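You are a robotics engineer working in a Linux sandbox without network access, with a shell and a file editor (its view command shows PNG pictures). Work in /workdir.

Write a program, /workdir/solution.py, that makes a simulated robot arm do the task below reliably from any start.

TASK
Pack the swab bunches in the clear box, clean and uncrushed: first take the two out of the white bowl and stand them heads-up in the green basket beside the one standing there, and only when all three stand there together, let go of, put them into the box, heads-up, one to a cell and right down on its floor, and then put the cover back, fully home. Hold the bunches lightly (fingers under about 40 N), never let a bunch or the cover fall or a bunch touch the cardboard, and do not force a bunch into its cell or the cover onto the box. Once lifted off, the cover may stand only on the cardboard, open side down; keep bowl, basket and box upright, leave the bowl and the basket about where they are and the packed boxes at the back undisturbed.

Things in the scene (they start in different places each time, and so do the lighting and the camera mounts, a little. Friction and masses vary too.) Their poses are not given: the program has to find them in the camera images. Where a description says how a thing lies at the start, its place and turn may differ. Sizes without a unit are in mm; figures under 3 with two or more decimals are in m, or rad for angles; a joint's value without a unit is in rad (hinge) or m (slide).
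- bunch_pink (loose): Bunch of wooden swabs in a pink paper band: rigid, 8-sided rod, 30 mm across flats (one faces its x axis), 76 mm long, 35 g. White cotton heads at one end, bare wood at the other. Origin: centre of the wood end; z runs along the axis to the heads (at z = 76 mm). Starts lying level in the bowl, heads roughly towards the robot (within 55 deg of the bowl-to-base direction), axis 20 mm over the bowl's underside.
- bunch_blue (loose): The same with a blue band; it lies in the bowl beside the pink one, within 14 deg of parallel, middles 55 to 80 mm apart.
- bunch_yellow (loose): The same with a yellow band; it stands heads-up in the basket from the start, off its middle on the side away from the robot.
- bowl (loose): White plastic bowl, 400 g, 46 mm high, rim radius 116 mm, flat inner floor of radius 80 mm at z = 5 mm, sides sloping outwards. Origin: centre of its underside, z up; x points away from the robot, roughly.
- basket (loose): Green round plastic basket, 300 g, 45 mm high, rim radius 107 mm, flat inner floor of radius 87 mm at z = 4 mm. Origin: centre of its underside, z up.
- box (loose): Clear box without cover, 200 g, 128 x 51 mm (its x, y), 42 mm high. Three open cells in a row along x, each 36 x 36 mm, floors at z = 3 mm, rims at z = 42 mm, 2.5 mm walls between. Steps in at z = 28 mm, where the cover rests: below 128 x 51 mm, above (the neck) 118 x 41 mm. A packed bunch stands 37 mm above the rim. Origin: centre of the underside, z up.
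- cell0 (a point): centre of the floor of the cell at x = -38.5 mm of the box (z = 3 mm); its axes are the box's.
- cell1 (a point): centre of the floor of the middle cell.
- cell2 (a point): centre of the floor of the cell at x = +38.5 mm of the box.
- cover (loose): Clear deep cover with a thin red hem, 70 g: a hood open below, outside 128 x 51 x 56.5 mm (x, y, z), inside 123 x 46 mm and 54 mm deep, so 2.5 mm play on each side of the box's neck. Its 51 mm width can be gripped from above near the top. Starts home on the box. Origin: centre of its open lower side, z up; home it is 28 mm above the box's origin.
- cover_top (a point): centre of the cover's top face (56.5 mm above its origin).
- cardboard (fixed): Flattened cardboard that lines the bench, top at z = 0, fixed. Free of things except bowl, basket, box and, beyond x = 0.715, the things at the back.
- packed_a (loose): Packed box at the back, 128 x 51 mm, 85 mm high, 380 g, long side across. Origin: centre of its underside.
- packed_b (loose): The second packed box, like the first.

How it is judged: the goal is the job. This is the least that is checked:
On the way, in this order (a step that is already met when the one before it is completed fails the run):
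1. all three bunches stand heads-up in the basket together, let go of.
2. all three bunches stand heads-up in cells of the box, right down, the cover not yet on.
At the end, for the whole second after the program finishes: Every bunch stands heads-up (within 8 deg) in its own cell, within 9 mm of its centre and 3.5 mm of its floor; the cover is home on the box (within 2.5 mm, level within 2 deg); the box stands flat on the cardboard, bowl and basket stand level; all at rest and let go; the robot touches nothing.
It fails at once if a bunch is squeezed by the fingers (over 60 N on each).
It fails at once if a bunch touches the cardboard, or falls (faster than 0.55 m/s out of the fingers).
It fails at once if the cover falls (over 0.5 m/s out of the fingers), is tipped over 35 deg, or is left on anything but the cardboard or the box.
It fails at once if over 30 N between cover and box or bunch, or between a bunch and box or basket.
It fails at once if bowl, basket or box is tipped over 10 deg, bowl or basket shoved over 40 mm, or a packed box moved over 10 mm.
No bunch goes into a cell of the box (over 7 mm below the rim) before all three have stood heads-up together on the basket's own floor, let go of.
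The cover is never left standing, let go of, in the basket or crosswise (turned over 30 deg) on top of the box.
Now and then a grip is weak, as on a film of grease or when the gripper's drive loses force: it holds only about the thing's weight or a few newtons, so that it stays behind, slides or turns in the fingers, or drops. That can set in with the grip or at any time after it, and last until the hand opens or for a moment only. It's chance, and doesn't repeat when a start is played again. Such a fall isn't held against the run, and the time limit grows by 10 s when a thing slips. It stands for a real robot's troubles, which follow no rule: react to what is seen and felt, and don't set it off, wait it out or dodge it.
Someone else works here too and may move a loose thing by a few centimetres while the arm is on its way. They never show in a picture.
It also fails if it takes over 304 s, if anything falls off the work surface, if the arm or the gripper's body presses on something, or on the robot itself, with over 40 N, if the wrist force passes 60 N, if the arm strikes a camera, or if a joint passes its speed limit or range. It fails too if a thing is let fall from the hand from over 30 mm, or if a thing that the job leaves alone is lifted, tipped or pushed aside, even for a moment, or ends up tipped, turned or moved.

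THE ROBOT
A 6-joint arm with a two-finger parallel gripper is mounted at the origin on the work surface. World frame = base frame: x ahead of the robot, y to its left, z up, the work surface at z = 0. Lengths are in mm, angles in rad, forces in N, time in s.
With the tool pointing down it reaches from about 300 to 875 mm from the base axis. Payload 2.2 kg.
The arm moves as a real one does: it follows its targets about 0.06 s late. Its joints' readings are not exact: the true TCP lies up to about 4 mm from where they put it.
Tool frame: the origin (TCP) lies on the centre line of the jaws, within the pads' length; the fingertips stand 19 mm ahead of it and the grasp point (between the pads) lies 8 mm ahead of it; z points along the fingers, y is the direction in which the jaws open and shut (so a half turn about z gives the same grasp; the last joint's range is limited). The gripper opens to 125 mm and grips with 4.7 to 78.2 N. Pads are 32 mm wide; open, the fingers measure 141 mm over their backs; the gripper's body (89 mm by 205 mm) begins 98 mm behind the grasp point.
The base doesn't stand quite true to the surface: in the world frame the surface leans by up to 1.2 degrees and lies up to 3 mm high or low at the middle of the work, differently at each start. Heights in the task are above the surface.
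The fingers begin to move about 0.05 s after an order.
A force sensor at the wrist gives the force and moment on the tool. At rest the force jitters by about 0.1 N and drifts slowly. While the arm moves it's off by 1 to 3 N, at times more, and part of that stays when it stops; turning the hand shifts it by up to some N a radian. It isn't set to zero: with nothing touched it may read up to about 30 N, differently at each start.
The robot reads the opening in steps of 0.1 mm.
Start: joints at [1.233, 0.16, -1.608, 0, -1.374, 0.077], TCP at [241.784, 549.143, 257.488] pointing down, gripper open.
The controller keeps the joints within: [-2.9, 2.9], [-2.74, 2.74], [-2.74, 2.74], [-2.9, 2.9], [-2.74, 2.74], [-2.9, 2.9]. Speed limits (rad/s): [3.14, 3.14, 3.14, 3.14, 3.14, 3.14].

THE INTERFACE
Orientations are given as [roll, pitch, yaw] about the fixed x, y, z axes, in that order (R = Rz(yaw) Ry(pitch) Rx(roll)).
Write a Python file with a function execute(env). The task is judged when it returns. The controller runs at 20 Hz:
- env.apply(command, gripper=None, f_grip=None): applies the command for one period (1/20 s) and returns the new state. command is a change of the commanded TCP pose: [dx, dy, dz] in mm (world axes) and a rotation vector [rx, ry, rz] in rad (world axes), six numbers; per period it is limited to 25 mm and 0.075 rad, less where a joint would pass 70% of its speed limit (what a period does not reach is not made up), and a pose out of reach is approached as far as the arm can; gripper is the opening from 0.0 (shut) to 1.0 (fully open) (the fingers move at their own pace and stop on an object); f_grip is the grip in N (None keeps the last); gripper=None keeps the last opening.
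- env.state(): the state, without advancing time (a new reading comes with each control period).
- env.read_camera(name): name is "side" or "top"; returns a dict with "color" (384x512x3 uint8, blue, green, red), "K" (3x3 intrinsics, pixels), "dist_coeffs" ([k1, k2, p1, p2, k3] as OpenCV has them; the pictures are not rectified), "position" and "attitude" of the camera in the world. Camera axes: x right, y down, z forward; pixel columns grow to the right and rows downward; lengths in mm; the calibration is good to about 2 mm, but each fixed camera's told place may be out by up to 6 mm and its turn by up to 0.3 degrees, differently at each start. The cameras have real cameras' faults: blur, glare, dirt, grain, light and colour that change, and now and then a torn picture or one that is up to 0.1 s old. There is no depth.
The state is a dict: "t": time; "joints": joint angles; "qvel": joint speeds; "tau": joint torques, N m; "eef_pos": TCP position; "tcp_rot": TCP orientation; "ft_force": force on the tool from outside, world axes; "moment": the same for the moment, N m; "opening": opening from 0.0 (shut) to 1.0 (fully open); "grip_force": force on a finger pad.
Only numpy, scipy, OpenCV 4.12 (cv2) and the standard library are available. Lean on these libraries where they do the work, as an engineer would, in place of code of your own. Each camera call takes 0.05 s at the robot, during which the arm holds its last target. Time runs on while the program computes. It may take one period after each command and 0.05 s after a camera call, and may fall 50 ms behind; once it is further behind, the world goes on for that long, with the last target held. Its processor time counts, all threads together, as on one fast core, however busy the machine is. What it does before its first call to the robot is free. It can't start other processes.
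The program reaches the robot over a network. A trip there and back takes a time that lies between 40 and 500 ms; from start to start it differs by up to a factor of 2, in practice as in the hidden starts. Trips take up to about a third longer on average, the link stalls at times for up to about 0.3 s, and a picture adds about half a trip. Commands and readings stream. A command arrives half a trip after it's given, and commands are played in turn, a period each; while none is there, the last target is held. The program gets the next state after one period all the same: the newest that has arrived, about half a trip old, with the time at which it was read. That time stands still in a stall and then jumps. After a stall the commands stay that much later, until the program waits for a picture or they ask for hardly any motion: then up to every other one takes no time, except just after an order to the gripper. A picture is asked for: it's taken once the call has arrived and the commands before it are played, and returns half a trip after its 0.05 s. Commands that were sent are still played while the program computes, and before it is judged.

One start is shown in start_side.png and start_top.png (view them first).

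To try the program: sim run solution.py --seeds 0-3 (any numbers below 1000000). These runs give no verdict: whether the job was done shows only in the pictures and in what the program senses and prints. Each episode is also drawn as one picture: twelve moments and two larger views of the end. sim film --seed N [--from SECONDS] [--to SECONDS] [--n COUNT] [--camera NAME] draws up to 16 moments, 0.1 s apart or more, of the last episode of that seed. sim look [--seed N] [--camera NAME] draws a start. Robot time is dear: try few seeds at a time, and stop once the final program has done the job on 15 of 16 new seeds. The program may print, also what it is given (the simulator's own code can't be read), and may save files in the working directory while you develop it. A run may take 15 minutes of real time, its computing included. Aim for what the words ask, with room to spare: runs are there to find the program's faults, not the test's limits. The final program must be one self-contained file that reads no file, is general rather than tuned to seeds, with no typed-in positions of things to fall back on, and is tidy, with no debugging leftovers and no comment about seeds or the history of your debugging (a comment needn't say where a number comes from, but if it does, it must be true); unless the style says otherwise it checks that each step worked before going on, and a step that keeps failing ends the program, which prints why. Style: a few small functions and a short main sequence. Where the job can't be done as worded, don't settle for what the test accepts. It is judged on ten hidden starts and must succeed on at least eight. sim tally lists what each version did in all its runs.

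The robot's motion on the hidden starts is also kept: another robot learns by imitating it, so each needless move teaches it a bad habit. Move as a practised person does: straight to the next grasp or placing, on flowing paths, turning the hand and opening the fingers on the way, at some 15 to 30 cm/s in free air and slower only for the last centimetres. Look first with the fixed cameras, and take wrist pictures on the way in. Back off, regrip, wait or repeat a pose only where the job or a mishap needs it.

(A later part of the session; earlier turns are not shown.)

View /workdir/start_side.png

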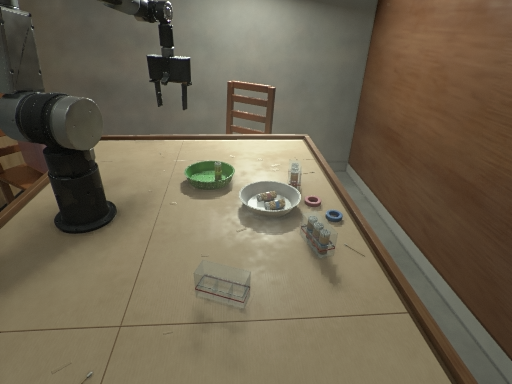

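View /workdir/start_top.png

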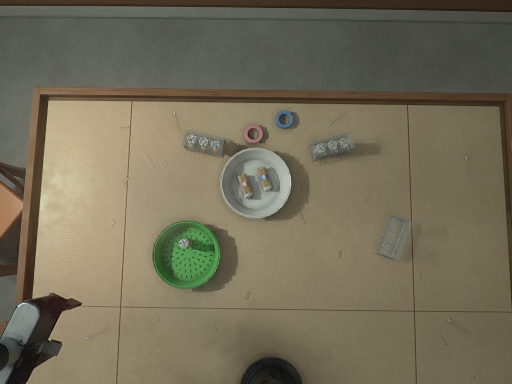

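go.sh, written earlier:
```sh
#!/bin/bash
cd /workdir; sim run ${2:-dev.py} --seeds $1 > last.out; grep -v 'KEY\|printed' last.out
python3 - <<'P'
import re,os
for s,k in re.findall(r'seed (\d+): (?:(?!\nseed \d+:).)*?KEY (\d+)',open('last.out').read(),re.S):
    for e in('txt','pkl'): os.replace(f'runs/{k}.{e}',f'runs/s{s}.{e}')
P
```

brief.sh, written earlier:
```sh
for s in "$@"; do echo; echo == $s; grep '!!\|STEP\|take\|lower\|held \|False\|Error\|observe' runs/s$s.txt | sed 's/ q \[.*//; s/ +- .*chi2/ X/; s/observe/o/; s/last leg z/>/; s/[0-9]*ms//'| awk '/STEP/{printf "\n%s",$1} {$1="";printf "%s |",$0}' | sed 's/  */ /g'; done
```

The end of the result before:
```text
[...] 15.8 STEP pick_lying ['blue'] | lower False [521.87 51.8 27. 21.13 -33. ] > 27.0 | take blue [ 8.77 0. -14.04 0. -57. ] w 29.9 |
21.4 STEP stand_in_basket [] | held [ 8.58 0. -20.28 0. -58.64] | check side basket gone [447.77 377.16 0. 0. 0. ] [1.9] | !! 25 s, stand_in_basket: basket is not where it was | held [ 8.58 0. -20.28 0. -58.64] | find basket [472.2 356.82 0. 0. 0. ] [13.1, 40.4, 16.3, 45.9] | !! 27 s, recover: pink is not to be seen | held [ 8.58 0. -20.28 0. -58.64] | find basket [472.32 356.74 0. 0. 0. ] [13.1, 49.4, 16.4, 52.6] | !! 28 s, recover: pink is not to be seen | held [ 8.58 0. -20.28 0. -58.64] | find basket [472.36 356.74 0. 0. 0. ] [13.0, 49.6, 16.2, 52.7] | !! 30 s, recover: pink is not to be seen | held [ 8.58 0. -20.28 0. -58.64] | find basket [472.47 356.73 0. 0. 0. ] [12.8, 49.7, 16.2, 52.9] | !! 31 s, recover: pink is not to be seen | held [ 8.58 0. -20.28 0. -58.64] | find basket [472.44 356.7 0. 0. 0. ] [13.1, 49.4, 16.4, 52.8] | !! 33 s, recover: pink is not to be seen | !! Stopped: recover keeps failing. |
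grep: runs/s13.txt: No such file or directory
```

```bash
cd /workdir; sim film --seed 13 --from 19 --to 46 --n 16 --camera top; sim film --seed 13 --from 36 --to 45.7 --n 8 --camera side;  sim film --seed 14 --from 24 --to 27 --n 4 --camera top; sim film --seed 12 --from 100 --to 115 --n 4 --camera side
```

```text
picture: /workdir/pics/part_0_13.png
picture: /workdir/pics/part_1_13.png
picture: /workdir/pics/part_2_14.png
picture: /workdir/pics/part_3_12.png
```

View /workdir/pics/part_0_13.png

View /workdir/pics/part_1_13.png

View /workdir/pics/part_2_14.png

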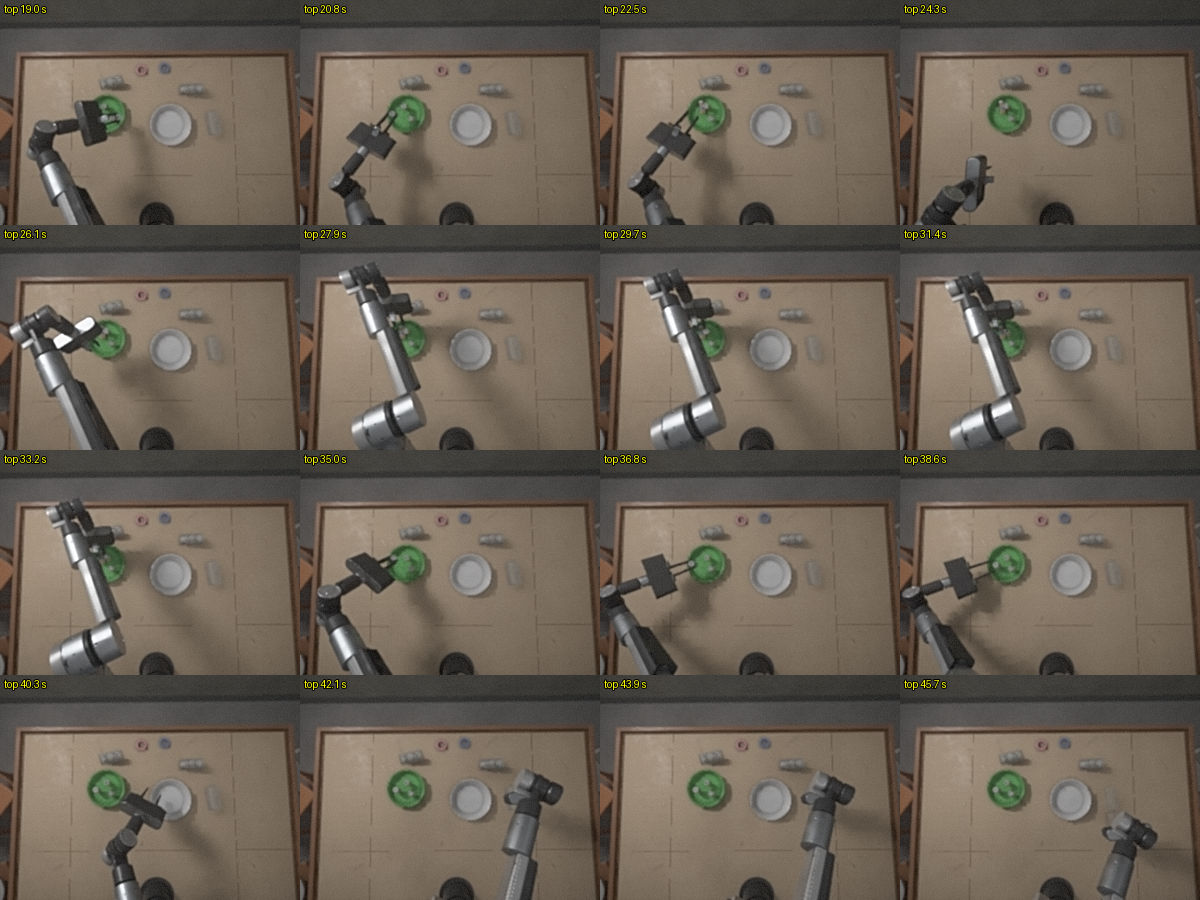

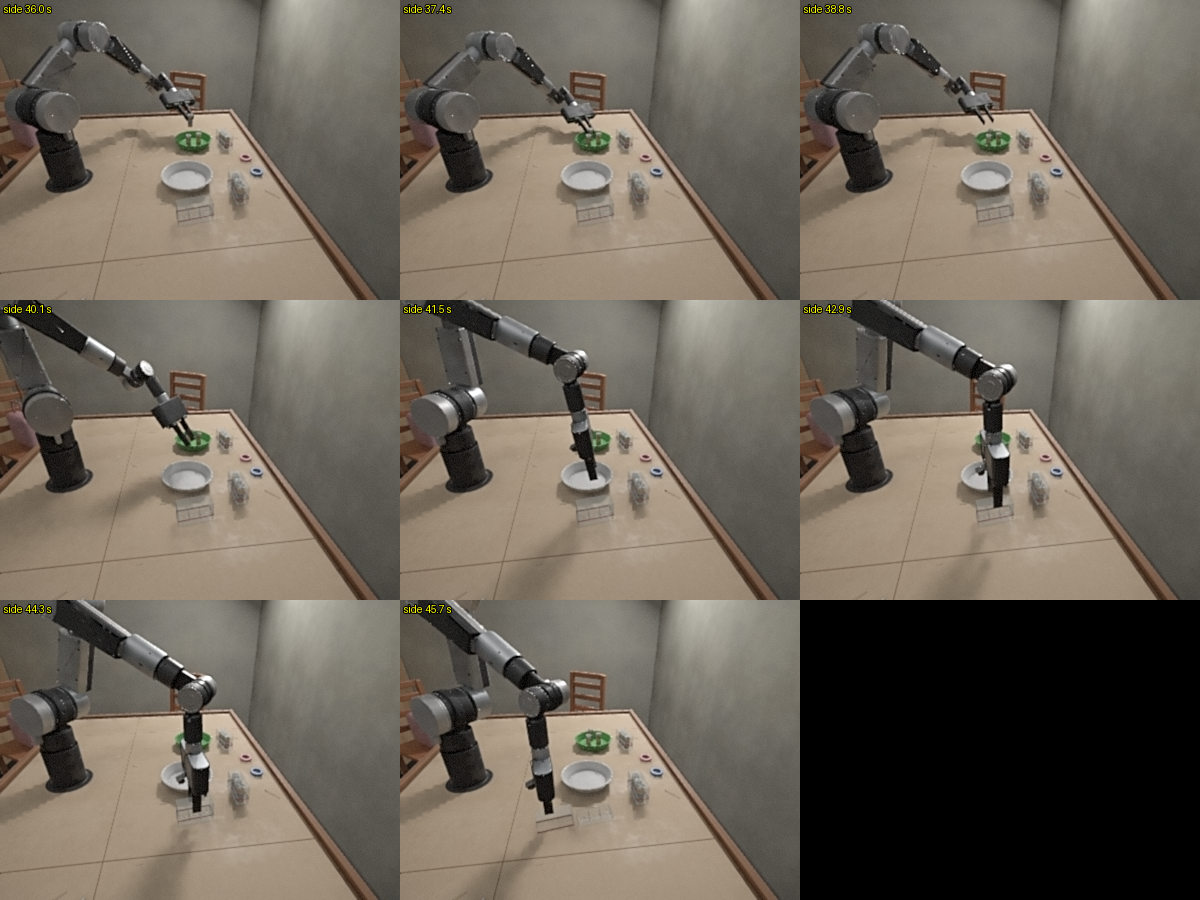

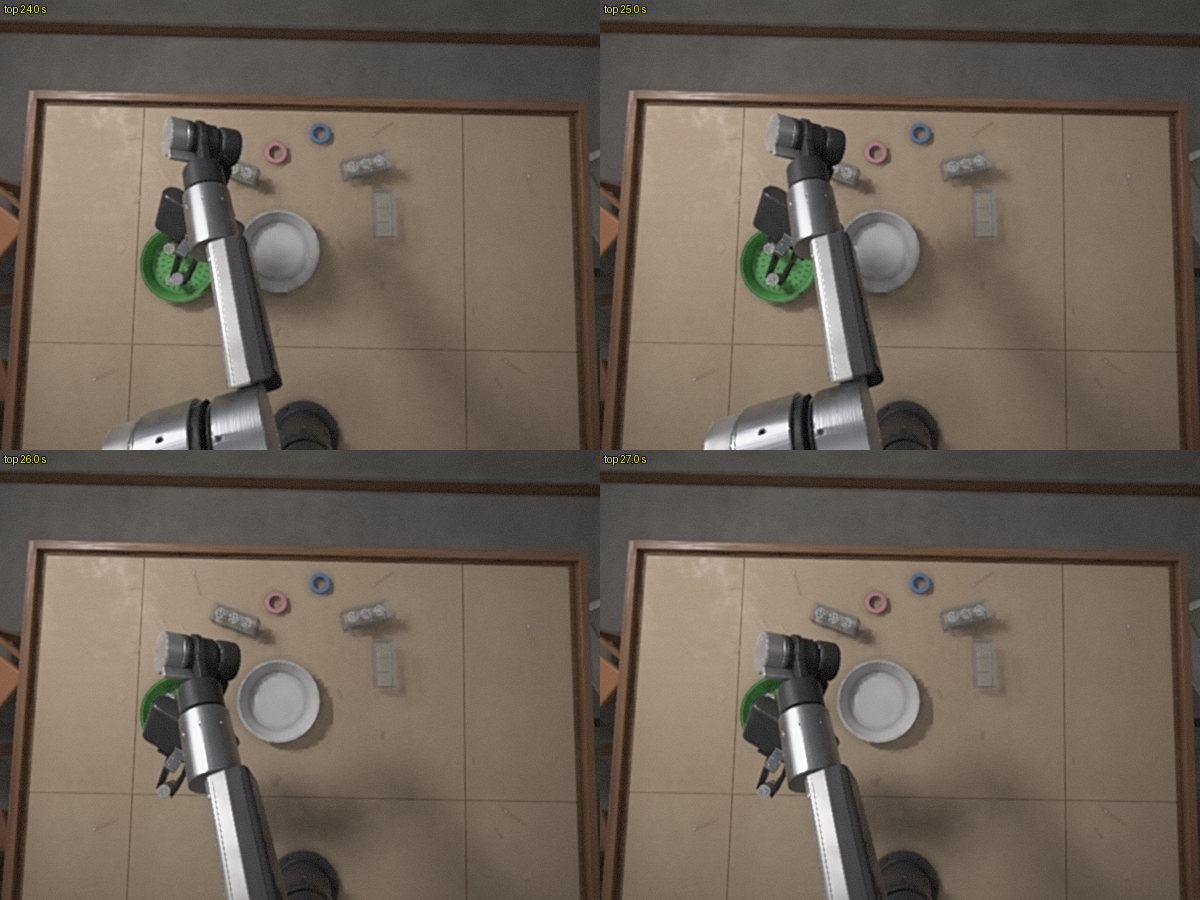

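```bash
cd /workdir && sed -n 1,520p solution.py
```

```bash
cd /workdir && sed -n 520,1100p solution.py
```

```bash
cd /workdir && cat dev.py dev2.py mkinj.py go.sh brief.sh ed.py; sim tally
```

```text
"""Stand the swab bunches in the basket, pack them into the clear box and put its cover back.

Poses are (x, y, z, yaw, pitch) in the frame of the work surface, in mm and rad. Things are found by
matching drawings of their shapes to the pictures. Sightings of the fingers, sightings of one thing
in both cameras, and touches refine the cameras' poses, the lean of the surface and the joint offsets.
"""
import copy
from collections import Counter

import cv2
import numpy as np
from scipy.ndimage import convolve1d
from scipy.spatial.transform import Rotation

cv2.setNumThreads(1)

PERIOD = 0.05
START_JOINTS = np.array([1.233, 0.16, -1.608, 0.0, -1.374, 0.077])
JOINT_RANGE = np.array([2.9, 2.74, 2.74, 2.9, 2.74, 2.9])
JOINT_AXES = np.array([[0, 0, 1], [0, 1, 0], [0, -1, 0], [0, 0, 1], [0, -1, 0], [0, 0, 1.0]])
LINKS = np.array([[0, 15.9, 339.6], [0, 0, 404.1], [0, 0, 544.4], [0, -61.8, 0], [0, 0, 374.4], [0, 0, 0]])
FULL_OPENING = 125.0
SENSOR_HEIGHT = 255.0  # of the force sensor above the grasp point

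FAST, NEAR, FEEL = 270.0, 110.0, 9.0  # mm/s: in free air, close to things, feeling for contact
FIRM, LIGHT = 15.0, 8.0  # N: for carrying, and for setting down, so that a thing slides before it is forced
CLEAR_Z = 135.0  # grasp point height at which the empty hand clears everything
CARRY_Z = 155.0  # the same with a bunch hanging from it

BOWL_FLOOR, BASKET_FLOOR, CELL_FLOOR, CELL_RIM, SHOULDER = 5.0, 4.0, 3.0, 42.0, 28.0
BUNCH_WIDTH, HALF_BUNCH, CELL_PITCH, COVER_WIDTH = 30.0, 38.0, 38.5, 51.0
BACK_X = 715.0  # the packed boxes stand beyond this
MIDDLE = np.array([540.0, 0, 0, 0, 0])  # of the work area, which is searched as a whole
UP = np.array([0, 0, 1.0, 0, 0])

FAINT, CLEAR_MATCH = 7.0, 12.0  # match scores: nothing to be seen, and surely something
MAX_FAILURES, MAX_STEPS = 5, 40


class Mishap(Exception):
    """A step did not go as planned."""


# ---------------------------------------------------------------------------------------- geometry

def frame(position=(0, 0, 0), rotvec=(0, 0, 0)):
    out = np.eye(4)
    out[:3, :3], out[:3, 3] = cv2.Rodrigues(np.array(rotvec, float))[0], position
    return out


def placed(poses):
    """The 4x4 transform of a pose, or of each pose in an array."""
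    poses = np.asarray(poses, float)
    out = np.tile(np.eye(4), (*poses.shape[:-1], 1, 1))
    out[..., :3, :3], out[..., :3, 3] = Rotation.from_euler("ZY", poses[..., 3:]).as_matrix(), poses[..., :3]
    return out


def moved(transform, points):
    return np.asarray(points) @ transform[:3, :3].T + transform[:3, 3]


def compose(pose, local):
    """The pose of something that sits at `local` (not yawed) in the frame of `pose`."""
    return np.r_[moved(placed(pose), local[:3]), pose[3], pose[4] + local[4]]


def hand_for(pose, in_hand):
    """The hand pose that brings a thing held at `in_hand` to `pose`."""
    hand = np.r_[0, 0, 0, pose[3], pose[4] - in_hand[4]]
    return np.r_[pose[:3] - moved(placed(hand), in_hand[:3]), hand[3:]]


def at_height(pose, z):
    return np.r_[pose[:2], z, pose[3:]]


def backed_off(pose, length):
    """A hand pose drawn back along its fingers."""
    return compose(pose, [0, 0, length, 0, 0])


def fan(pose, spread, step):
    """A pose at a range of yaws."""
    count = round(spread / step)
    return [pose + [0, 0, 0, turn, 0] for turn in np.arange(-count, count + 1) * step]


def wrap(angle, period=2 * np.pi):
    return (angle + period / 2) % period - period / 2


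def distance(a, b):
    return np.hypot(*(a[:2] - b[:2]))


# The hand frame sits at the grasp point, with z up the fingers and y across the jaws.
HAND_TO_TCP = frame((0, 0, 8), (np.pi, 0, 0))


def forward(joints):
    """TCP transforms, link ends and joint axes for an array of joint vectors."""
    joints = np.atleast_2d(joints)
    turns = Rotation.from_rotvec((joints[..., None] * JOINT_AXES).reshape(-1, 3)).as_matrix().reshape(-1, 6, 3, 3)
    for i in range(1, 6):
        turns[:, i] = turns[:, i - 1] @ turns[:, i]
    ends = np.cumsum(turns @ LINKS[..., None], axis=1)[..., 0]
    tcp = np.tile(np.eye(4), (len(joints), 1, 1))
    tcp[:, :3, :3], tcp[:, :3, 3] = turns[:, -1] * [-1, -1, 1], ends[:, -1]
    return tcp, ends, (turns @ JOINT_AXES[..., None])[..., 0]


def inverse(tcp):
    """Elbow-up joint vectors for an array of TCP transforms, NaN where there is none."""
    upper, fore = LINKS[1, 2], LINKS[2, 2]
    wrist = tcp[:, :3, 3] - LINKS[4, 2] * tcp[:, :3, 2] - [0, 0, LINKS[0, 2]]
    span = np.linalg.norm(wrist, axis=1)
    bend = np.arccos(np.clip((span**2 - upper**2 - fore**2) / (2 * upper * fore), -0.95, 0.98))
    lean = np.arccos(wrist[:, 2] / span) - np.arctan2(fore * np.sin(bend), upper + fore * np.cos(bend))
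    swing = np.arctan2(wrist[:, 1], wrist[:, 0]) - np.arctan2(LINKS[0, 1] + LINKS[3, 1], span)
    forearm = Rotation.from_euler("ZY", np.c_[swing, lean + bend])
    hand = (forearm.inv() * Rotation.from_matrix(tcp[:, :3, :3] * [-1, -1, 1])).as_euler("ZYZ")
    joints = np.c_[swing, lean, -bend, hand * [1, -1, 1]]
    for _ in range(7):  # Newton steps take care of the sideways offsets
        now, ends, axes = forward(joints)
        turn = Rotation.from_matrix(tcp[:, :3, :3] @ now[:, :3, :3].transpose(0, 2, 1)).as_rotvec()
        error = np.c_[tcp[:, :3, 3] - now[:, :3, 3], 300 * turn]
        levers = ends[:, -1:] - np.pad(ends[:, :-1], ((0, 0), (1, 0), (0, 0)))
        slopes = np.concatenate([np.cross(axes, levers), 300 * axes], 2)
        step = np.linalg.solve(slopes @ slopes.transpose(0, 2, 1) + np.eye(6), slopes @ error[..., None])
        joints += np.clip(step[..., 0], -0.3, 0.3)
    joints[np.linalg.norm(error, axis=1) > 1] = np.nan
    return joints


# ------------------------------------------------------------------------------------------ shapes

def rectangle(length, width, x=0.0, y=0.0):
    return np.array([[1, 1], [-1, 1], [-1, -1], [1, -1]]) * [length / 2, width / 2] + [x, y]


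def circle(radius, sides=16):
    angles = (np.arange(sides) + 0.5) * 2 * np.pi / sides
    return radius * np.c_[np.cos(angles), np.sin(angles)]


def wall(outline, low, high, top=None):
    """Outward-facing quads from an outline at z = low to the same, or `top`, at z = high."""
    a = np.c_[outline, np.full(len(outline), low)]
    b = np.c_[outline if top is None else top, np.full(len(outline), high)]
    return np.stack([a, np.roll(a, -1, 0), np.roll(b, -1, 0), b], 1)


def lid(outline, z):
    """Upward-facing quads that fill an outline with an even number of corners."""
    corners = np.c_[outline, np.full(len(outline), z)]
    return np.array([corners[[i, i + 1, -i - 2, -i - 1]] for i in range(len(corners) // 2 - 1)])


def band(length, width, thick, low, high):
    """A rectangular hoop: its outside, inside and top."""
    outer, inner = rectangle(length, width), rectangle(length - 2 * thick, width - 2 * thick)
    return np.concatenate([wall(outer, low, high), wall(inner[::-1], low, high), wall(outer, high, high, inner)])


class Shape:
    """Layers of quads, each with a typical BGR colour; `level` is the height of its main marks."""

    def __init__(self, level, *layers):
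        faces = [np.concatenate(parts) for _, *parts in layers]
        self.level = level
        self.colours = np.array([colour for colour, *_ in layers], np.float32)
        self.paint = np.repeat(np.eye(len(layers), dtype=np.float32), [len(f) for f in faces], axis=0)
        self.points, quads = np.unique(np.concatenate(faces).reshape(-1, 3), axis=0, return_inverse=True)
        self.quads = quads.reshape(-1, 4)


def heads_layer(places):
    """The cotton heads of packed bunches at these places along a box."""
    return ((35, 30, 25), *[lid(circle(15, 8) + [x, 0], CELL_FLOOR + 2 * HALF_BUNCH) for x in places])


def bunch_shape(colour):
    """A bunch about its middle: wood, band and cotton."""
    rod = circle(15.8, 8)
    return Shape(0, ((60, 95, 125), wall(rod, -38, -12), wall(rod, 2, 26), lid(rod[::-1], -38)),
                 (colour, wall(rod, -12, 2)), ((150, 150, 150), wall(rod, 26, 38), lid(rod, 38)))


def finger_shape(opening):
    faces = []
    for side in (-1, 1):
        tip, root = (rectangle(31.5, thick, y=side * (opening + thick + 0.8) / 2) for thick in (6.6, 9.1))
        faces += [wall(tip, -8, 60, root), lid(tip[::-1], -8)]
    return Shape(-5, ((-100, -100, -100), *faces))


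def cover_layers(z):
    outline = rectangle(128, 51)
    return [((-50, -60, -35), band(129, 52, 1, z, z + 4)), ((8, 3, -4), wall(outline, z, z + 56.5)),
            ((5, 2, -2), wall(outline[::-1], z, z + 56.5)), ((6, 3, -2), lid(outline, z + 56.5))]


def box_layers():
    outline, neck, tint = rectangle(128, 51), rectangle(118, 41), (3, -3, -11)
    return [((-10, -22, -36), band(119, 42, 2, 41, 42)),
            (tint, wall(outline, 0, 28)), (tint, wall(neck, 28, 42)), (tint, wall(outline, 28, 28, neck)),
            ((0, -2, -5), wall(neck[::-1], 3, 42)),
            ((-4, -7, -11), *[quads for x in (-19.25, 19.25) for quads in
                              (wall(rectangle(2.5, 36, x), 3, 42)[1::2], lid(rectangle(2.5, 36, x), 42))])]


# Bunches have true colours and are matched against their ground; the others' colours are contrasts.
BUNCHES = {"pink": bunch_shape((110, 95, 150)), "blue": bunch_shape((140, 100, 70)),
           "yellow": bunch_shape((40, 120, 135))}
WHITE, GREEN, CARDBOARD = np.array([[125, 125, 125], [65, 125, 60], [85, 103, 120]], np.float32)
BASKET = Shape(44, ((-15, 15, -65), lid(circle(109), 44)), ((-40, -15, -80), wall(circle(90), -1, 44, circle(109))))
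BOWL = Shape(45, ((50, 35, 20), lid(circle(118), 45)), ((10, -5, -20), wall(circle(85), -1, 45, circle(118))))
COVER, OPEN_BOX = Shape(2, *cover_layers(0)), Shape(35, *box_layers())
CLOSED_BOX = Shape(30, *cover_layers(SHOULDER), *box_layers())
PACKED_BOX = Shape(80, ((12, 0, -15), wall(rectangle(128, 51), 0, 85), lid(rectangle(128, 51), 85)),
                   heads_layer((-CELL_PITCH, 0, CELL_PITCH)))


def hand_blocks(opening):
    """Corner points of the gripper's body, its bulge, its neck, the finger carriers and the two fingers."""
    blocks = [wall(rectangle(56, 206), 97, 190), wall(rectangle(90, 50, x=-17), 105, 200),
              wall(circle(36, 8), 190, 380), wall(rectangle(46, opening + 84), 83, 98),
              *[wall(rectangle(32, 9, y=side * (opening + 9) / 2), -11, 85) for side in (-1, 1)]]
    return [block[:, ::3].reshape(-1, 3) for block in blocks]


# ------------------------------------------------------------------------------------------ vision

class Calibration:
    """Kalman filter over the errors of the two camera poses, the base's stance and the joint readings."""

    SIGMA = np.r_[np.tile([3.5] * 3 + [0.003] * 3, 2), 0.011, 0.011, 2.5, [0.0025] * 6]

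    def __init__(self):
        self.errors, self.cov = np.zeros(len(self.SIGMA)), np.diag(self.SIGMA**2)

    def base(self):
        return frame(MIDDLE[:3] + [0, 0, self.errors[14]], (*self.errors[12:14], 0)) @ frame(-MIDDLE[:3])

    def camera(self, name, told):
        error = self.errors[:6] if name == "top" else self.errors[6:12]
        return self.base() @ told @ frame(error[:3], error[3:])

    def hand(self, joints):
        return self.base() @ forward(joints + self.errors[15:])[0][0] @ np.linalg.inv(HAND_TO_TCP)

    def joints_for(self, poses):
        return inverse(np.linalg.inv(self.base()) @ placed(poses) @ HAND_TO_TCP) - self.errors[15:]

    def observe(self, mismatch, cov):
        """Learn that mismatch() is zero to within cov, unless that is too unlikely."""
        now, slopes = np.atleast_1d(mismatch()), []
        for i, step in enumerate(self.SIGMA / 10):
            self.errors[i] += step
            slopes.append((mismatch() - now) / step)
            self.errors[i] -= step
        slopes = np.array(slopes).T
        spread = slopes @ self.cov @ slopes.T + cov
        if now @ np.linalg.solve(spread, now) < 14:
            gain = self.cov @ slopes.T @ np.linalg.inv(spread)
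            self.errors -= gain @ now
            self.cov -= gain @ slopes @ self.cov


class View:
    """One picture with its camera model."""

    def __init__(self, name, shot, calibration):
        self.name, self.calibration, self.image = name, calibration, shot["color"].astype(np.float32)
        self.K, self.distortion = np.array(shot["K"]), np.array(shot["dist_coeffs"])
        self.told = frame(shot["position"], Rotation.from_euler("xyz", shot["attitude"]).as_rotvec())

    def camera(self):
        return self.calibration.camera(self.name, self.told)

    def project(self, points):
        local = moved(np.linalg.inv(self.camera()), np.atleast_2d(points))
        local[:, :2] = np.clip(local[:, :2], -1.2 * local[:, 2:], 1.2 * local[:, 2:])
        return cv2.projectPoints(local, np.zeros(3), np.zeros(3), self.K, self.distortion)[0][:, 0]

    def on_level(self, pixel, z):
        """The x and y of the point at height z that a pixel shows."""
        camera = self.camera()
        ray = camera[:3, :3] @ np.r_[cv2.undistortPoints(pixel[None], self.K, self.distortion).ravel(), 1]
        return (camera[:3, 3] + ray * (z - camera[2, 3]) / ray[2])[:2]

    def level_grid(self, corner, z, size, step):
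        """The pixels that show a level grid, x along its columns and y along its rows."""
        grid = np.linalg.inv(self.camera())[:3] @ [[step, 0, corner[0]], [0, step, corner[1]], [0, 0, z], [0, 0, 1]]
        return cv2.initUndistortRectifyMap(self.K, self.distortion, np.linalg.inv(grid), np.eye(3),
                                           tuple(map(int, size)), cv2.CV_32FC2)[0]

    def free_of(self, solids):
        """1 where the picture shows none of the convex solids, else 0."""
        clear = np.ones(self.image.shape[:2], np.uint8)
        for points in solids:
            cv2.fillConvexPoly(clear, cv2.convexHull(self.project(points).round().astype(np.int32)), 0)
        return cv2.erode(clear, np.ones((3, 3))).astype(np.float32)

    def silhouette(self, points, clear):
        """A view in which a black thing around the points stands out evenly, whatever lies behind it."""
        grey = np.maximum.reduce(cv2.split(self.image))
        around = (1 - self.free_of([points + shift for shift in (-18, 18)] + [points])) * clear
        black, bright = np.percentile(grey[cv2.dilate(around, np.ones((7, 7))) * clear > 0], [3, 60])
        behind = np.maximum(cv2.dilate(grey, np.ones((3, 3))) - black, (bright - black) / 2 + 1)
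        out = copy.copy(self)
        out.image = cv2.merge([100 * np.clip((grey - black) / behind, 0, 1).astype(np.float32)] * 3)
        return out

    def share_in(self, clear, points):
        """The share of the points that fall on clear pixels."""
        return cv2.remap(clear, self.project(points).astype(np.float32)[None], None, cv2.INTER_NEAREST).mean()

    def draw(self, shape, transform, pixels, blur=0.65):
        """How far each layer of a shape covers each of the pixels, with soft edges."""
        quads = self.project(moved(transform, shape.points))[shape.quads]
        sides = np.roll(quads, -1, 1) - quads
        facing = sides[:, 0, 0] * sides[:, 1, 1] - sides[:, 0, 1] * sides[:, 1, 0] < -0.1
        quads, sides = quads[facing], sides[facing]
        inward = sides[..., ::-1] * [1, -1] / np.linalg.norm(sides, axis=2, keepdims=True) * 0.85 / blur
        offset = (inward * quads).sum(2).T.astype(np.float32)[..., None]
        inside = np.tanh(inward.transpose(1, 0, 2).astype(np.float32) @ pixels.reshape(-1, 2).T - offset)
        cover = np.maximum(inside[0] + inside[2], 0) * np.maximum(inside[1] + inside[3], 0) / 4
        return np.minimum(cover.T @ shape.paint[facing], 1).reshape(*pixels.shape[:2], -1)


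def detail(planes, clear, scale):
    """Image planes less their local mean, and zero where they are not clear."""
    mean = cv2.GaussianBlur(planes * clear[..., None], (0, 0), scale).reshape(planes.shape)
    return (planes - mean / (cv2.GaussianBlur(clear, (0, 0), scale)[..., None] + 1e-4)) * clear[..., None]


def whitener(colours):
    """The colour transform that evens out clutter and grain."""
    colours = colours.reshape(-1, 3)
    return np.linalg.cholesky(np.linalg.inv(colours.T @ colours / len(colours) + 0.5 * np.eye(3))).astype(np.float32)


def match(view, clear, shape, poses, reach, ground=0, step=3.0):
    """Scores [pose, y, x] of a shape at each of the poses, shifted over a grid of +-reach."""
    half, level = np.ceil(np.broadcast_to(reach, 2) / step).astype(int), poses[0][2] + shape.level
    eye, transforms = view.camera()[:3, 3], placed(poses)
    rays = np.concatenate([moved(transform, shape.points) for transform in transforms]) - eye
    outline = (eye + rays * (level - eye[2]) / rays[:, 2:])[:, :2]
    corner = outline.min(0) - 12
    size = np.ceil((outline.max(0) + 12 - corner) / step).astype(int)
    pixels = view.level_grid(corner - half * step, level, size + 2 * half, step)
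    clear = cv2.remap(clear, pixels, None, cv2.INTER_LINEAR)
    image = detail(cv2.GaussianBlur(cv2.remap(view.image, pixels, None, cv2.INTER_LINEAR), (0, 0), 0.7), clear, 4)
    white = whitener(image)
    image = image @ white
    image /= np.sqrt(1 + cv2.GaussianBlur((image**2).sum(2), (0, 0), 3) / 3)[..., None]
    window = np.ascontiguousarray(pixels[half[1]:half[1] + size[1], half[0]:half[0] + size[0]])
    scores = []
    for transform in transforms:
        drawing = view.draw(shape, transform, window, 0.9) @ (shape.colours - ground) @ white
        drawing = detail(drawing, np.ones(window.shape[:2], np.float32), 4)
        scores.append(cv2.matchTemplate(image, drawing, cv2.TM_CCORR) / np.linalg.norm(drawing))
    return np.array(scores)


def best_of(scores, poses, step=3.0):
    """The pose with the highest score from match(), and that score."""
    k, row, column = np.unravel_index(np.argmax(scores), scores.shape)
    shift = (np.array([column, row]) - np.array(scores.shape[:0:-1]) // 2) * step
    return poses[k] + np.r_[shift, 0, 0, 0], scores[k, row, column]


def fit(view, clear, shape, pose, free, base=np.eye(4)):
    """Refine the `free` parts of a pose, with unknown layer colours. Returns it and its information matrix."""
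    outline = view.project(moved(base @ placed(pose), shape.points))
    pixels = np.dstack(np.meshgrid(*map(np.arange, np.floor(outline.min(0)) - 5, outline.max(0) + 6)))
    pixels = pixels.astype(np.float32)
    clear = cv2.remap(clear, pixels, None, cv2.INTER_NEAREST)
    seen = clear.ravel() > 0
    image = detail(cv2.remap(view.image, pixels, None, cv2.INTER_NEAREST), clear, 2.5).reshape(-1, 3)[seen]

    def layers(at):
        return detail(view.draw(shape, base @ placed(at), pixels), clear, 2.5).reshape(len(seen), -1)[seen]

    scale = np.array([1, 1, 1, 0.02, 0.02])[free]
    pose, weight, damping = np.array(pose, float), np.ones((len(image), 1)), np.diag(0.03 / scale**2)
    for round_ in range(5):
        drawn = layers(pose)
        if round_ in (0, 2):
            changes = np.array([(layers(pose + np.eye(5)[i] * s / 3) - drawn) * 3 / s for i, s in zip(free, scale)])
        basis = drawn * weight
        solver = np.linalg.solve(basis.T @ basis + 1e-2 * np.eye(basis.shape[1]), basis.T)
        colours = solver @ (image * weight)
        rest = image - drawn @ colours
        white = whitener(rest * weight)
        slopes = changes @ (colours @ white) * weight
        slopes = (slopes - basis @ (solver @ slopes)).reshape(len(free), -1)
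        info = slopes @ slopes.T / 4 + damping
        pose[free] += np.linalg.solve(info, slopes @ (rest @ white * weight).ravel() / 4)
        weight = (1 + ((rest @ white)**2).sum(1, keepdims=True) / 20)**-0.5
    return pose, info


class Sighting:
    """A thing seen in one view, kept as a pixel so that it gains from later calibration."""

    def __init__(self, view, shape, pose, info, jitter=0.15):
        self.view, self.level, self.yaw = view, pose[2] + shape.level, pose[3]
        self.pixel = view.project(np.r_[pose[:2], self.level])[0]
        slopes = np.array([view.on_level(self.pixel + step, self.level) - pose[:2] for step in np.eye(2)])
        self.cov = np.diag([0, 0, 0.005**2 if len(info) > 2 else 1.0])
        self.cov[:2, :2] += jitter**2 * slopes.T @ slopes
        self.cov[:len(info), :len(info)] += 2 * np.linalg.inv(info)

    def xy(self):
        return self.view.on_level(self.pixel, self.level)


class Thing:
    """An object with its believed pose and the sightings behind that belief."""

    def __init__(self, name, shape, pose=MIDDLE):
        self.name, self.shape, self.doubted = name, shape, False
        self.put(pose)

    def put(self, pose):
        self.pose, self.sightings = np.array(pose, float), []

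    def solid(self):
        return moved(placed(self.pose), self.shape.points)

    def is_round(self):
        """Whether it looks the same at any yaw: a dish or a standing bunch."""
        return self.shape in (BOWL, BASKET) or self.name in BUNCHES and abs(self.pose[4]) < 0.5

    def merge(self):
        """Set the pose from the sightings, the newer ones counting for more."""
        if self.sightings:
            weights = [np.linalg.inv(seen.cov) * 0.75**age for age, seen in enumerate(self.sightings[::-1])]
            total = sum(weight @ np.r_[seen.xy(), seen.yaw] for weight, seen in zip(weights, self.sightings[::-1]))
            self.pose[[0, 1, 3]] = np.linalg.solve(sum(weights), total)

    def gap(self, points):
        """How far points keep from the upright cylinder or box around it."""
        to_local = np.linalg.inv(placed(self.pose * [1, 1, 0, 1, 0]))
        local, extent = moved(to_local, points), np.abs(moved(to_local, self.solid())).max(0)
        if self.is_round():
            return np.maximum(np.hypot(local[..., 0], local[..., 1]) - extent[0], local[..., 2] - extent[2])
        return (np.abs(local) - extent).max(-1)


# ------------------------------------------------------------------------------------------- robot

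class Robot:
    """Smooth, watchful moves of the arm and the gripper."""

    def __init__(self, env):
        self.env, self.state, self.calibration = env, env.state(), Calibration()
        self.joints, self.turn = START_JOINTS, np.array([START_JOINTS[0] - START_JOINTS[5], 0])
        self.opening, self.force = FULL_OPENING, LIGHT
        self.held_width = self.last_held_at = None

    def pose(self):
        """The commanded pose of the hand."""
        return np.r_[self.calibration.hand(self.joints)[:3, 3], self.turn]

    def hand(self):
        """The measured transform of the hand."""
        return self.calibration.hand(self.state["joints"])

    def width(self):
        return self.state["opening"] * FULL_OPENING

    def has_lost_hold(self):
        return self.held_width is not None and self.width() < self.held_width - 5

    def solids(self):
        """Convex solids around the arm and the hand; the last two are the fingers."""
        ends = forward(self.state["joints"])[1][0]
        ball = np.r_[wall(circle(1, 8), -0.4, 0.4).reshape(-1, 3)[::2], [[0, 0, 1], [0, 0, -1]]]
        arm = [np.r_[ends[i] + start * ball, ends[i + 1] + end * ball]
               for i, (start, end) in enumerate(((130, 90), (70, 50), (62, 52)))]
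        hand = self.hand()
        return arm + [moved(hand, block) for block in hand_blocks(self.width())]

    def picture(self, name):
        view = View(name, self.env.read_camera(name), self.calibration)
        self.state = self.env.state()
        return view

    def send(self, row=None):
        """Play one period of a path (six joints, yaw, pitch), or hold still for one."""
        row = np.r_[self.joints, self.turn] if row is None else row
        old, new = forward([self.joints, row[:6]])[0]
        command = np.r_[new[:3, 3] - old[:3, 3], Rotation.from_matrix(new[:3, :3] @ old[:3, :3].T).as_rotvec()]
        self.state = self.env.apply(command, self.opening / FULL_OPENING, self.force)
        self.joints, self.turn = row[:6], row[6:]
        if not self.has_lost_hold():
            self.last_held_at = self.state["joints"]

    def follow(self, row):
        """Play one period, and brake if what is held has been lost."""
        step = row - np.r_[self.joints, self.turn]
        self.send(row)
        if self.has_lost_hold():
            for share in (0.75, 0.5, 0.25):
                self.send(np.r_[self.joints, self.turn] + share * step)
            raise Mishap("it slipped out of the fingers")

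    def plan(self, legs):
        """A path with rounded corners, a row for each period, along legs of (hand pose, speed)."""
        poses, speeds = [self.pose()], []
        for pose, speed in legs:
            count = 1 + int(np.abs((pose - poses[-1]) * [1, 1, 1, 200, 200]).max() / 15)
            poses += list(np.linspace(poses[-1], pose, count + 1)[1:])
            speeds += [speed] * count
        poses = np.array(poses)
```

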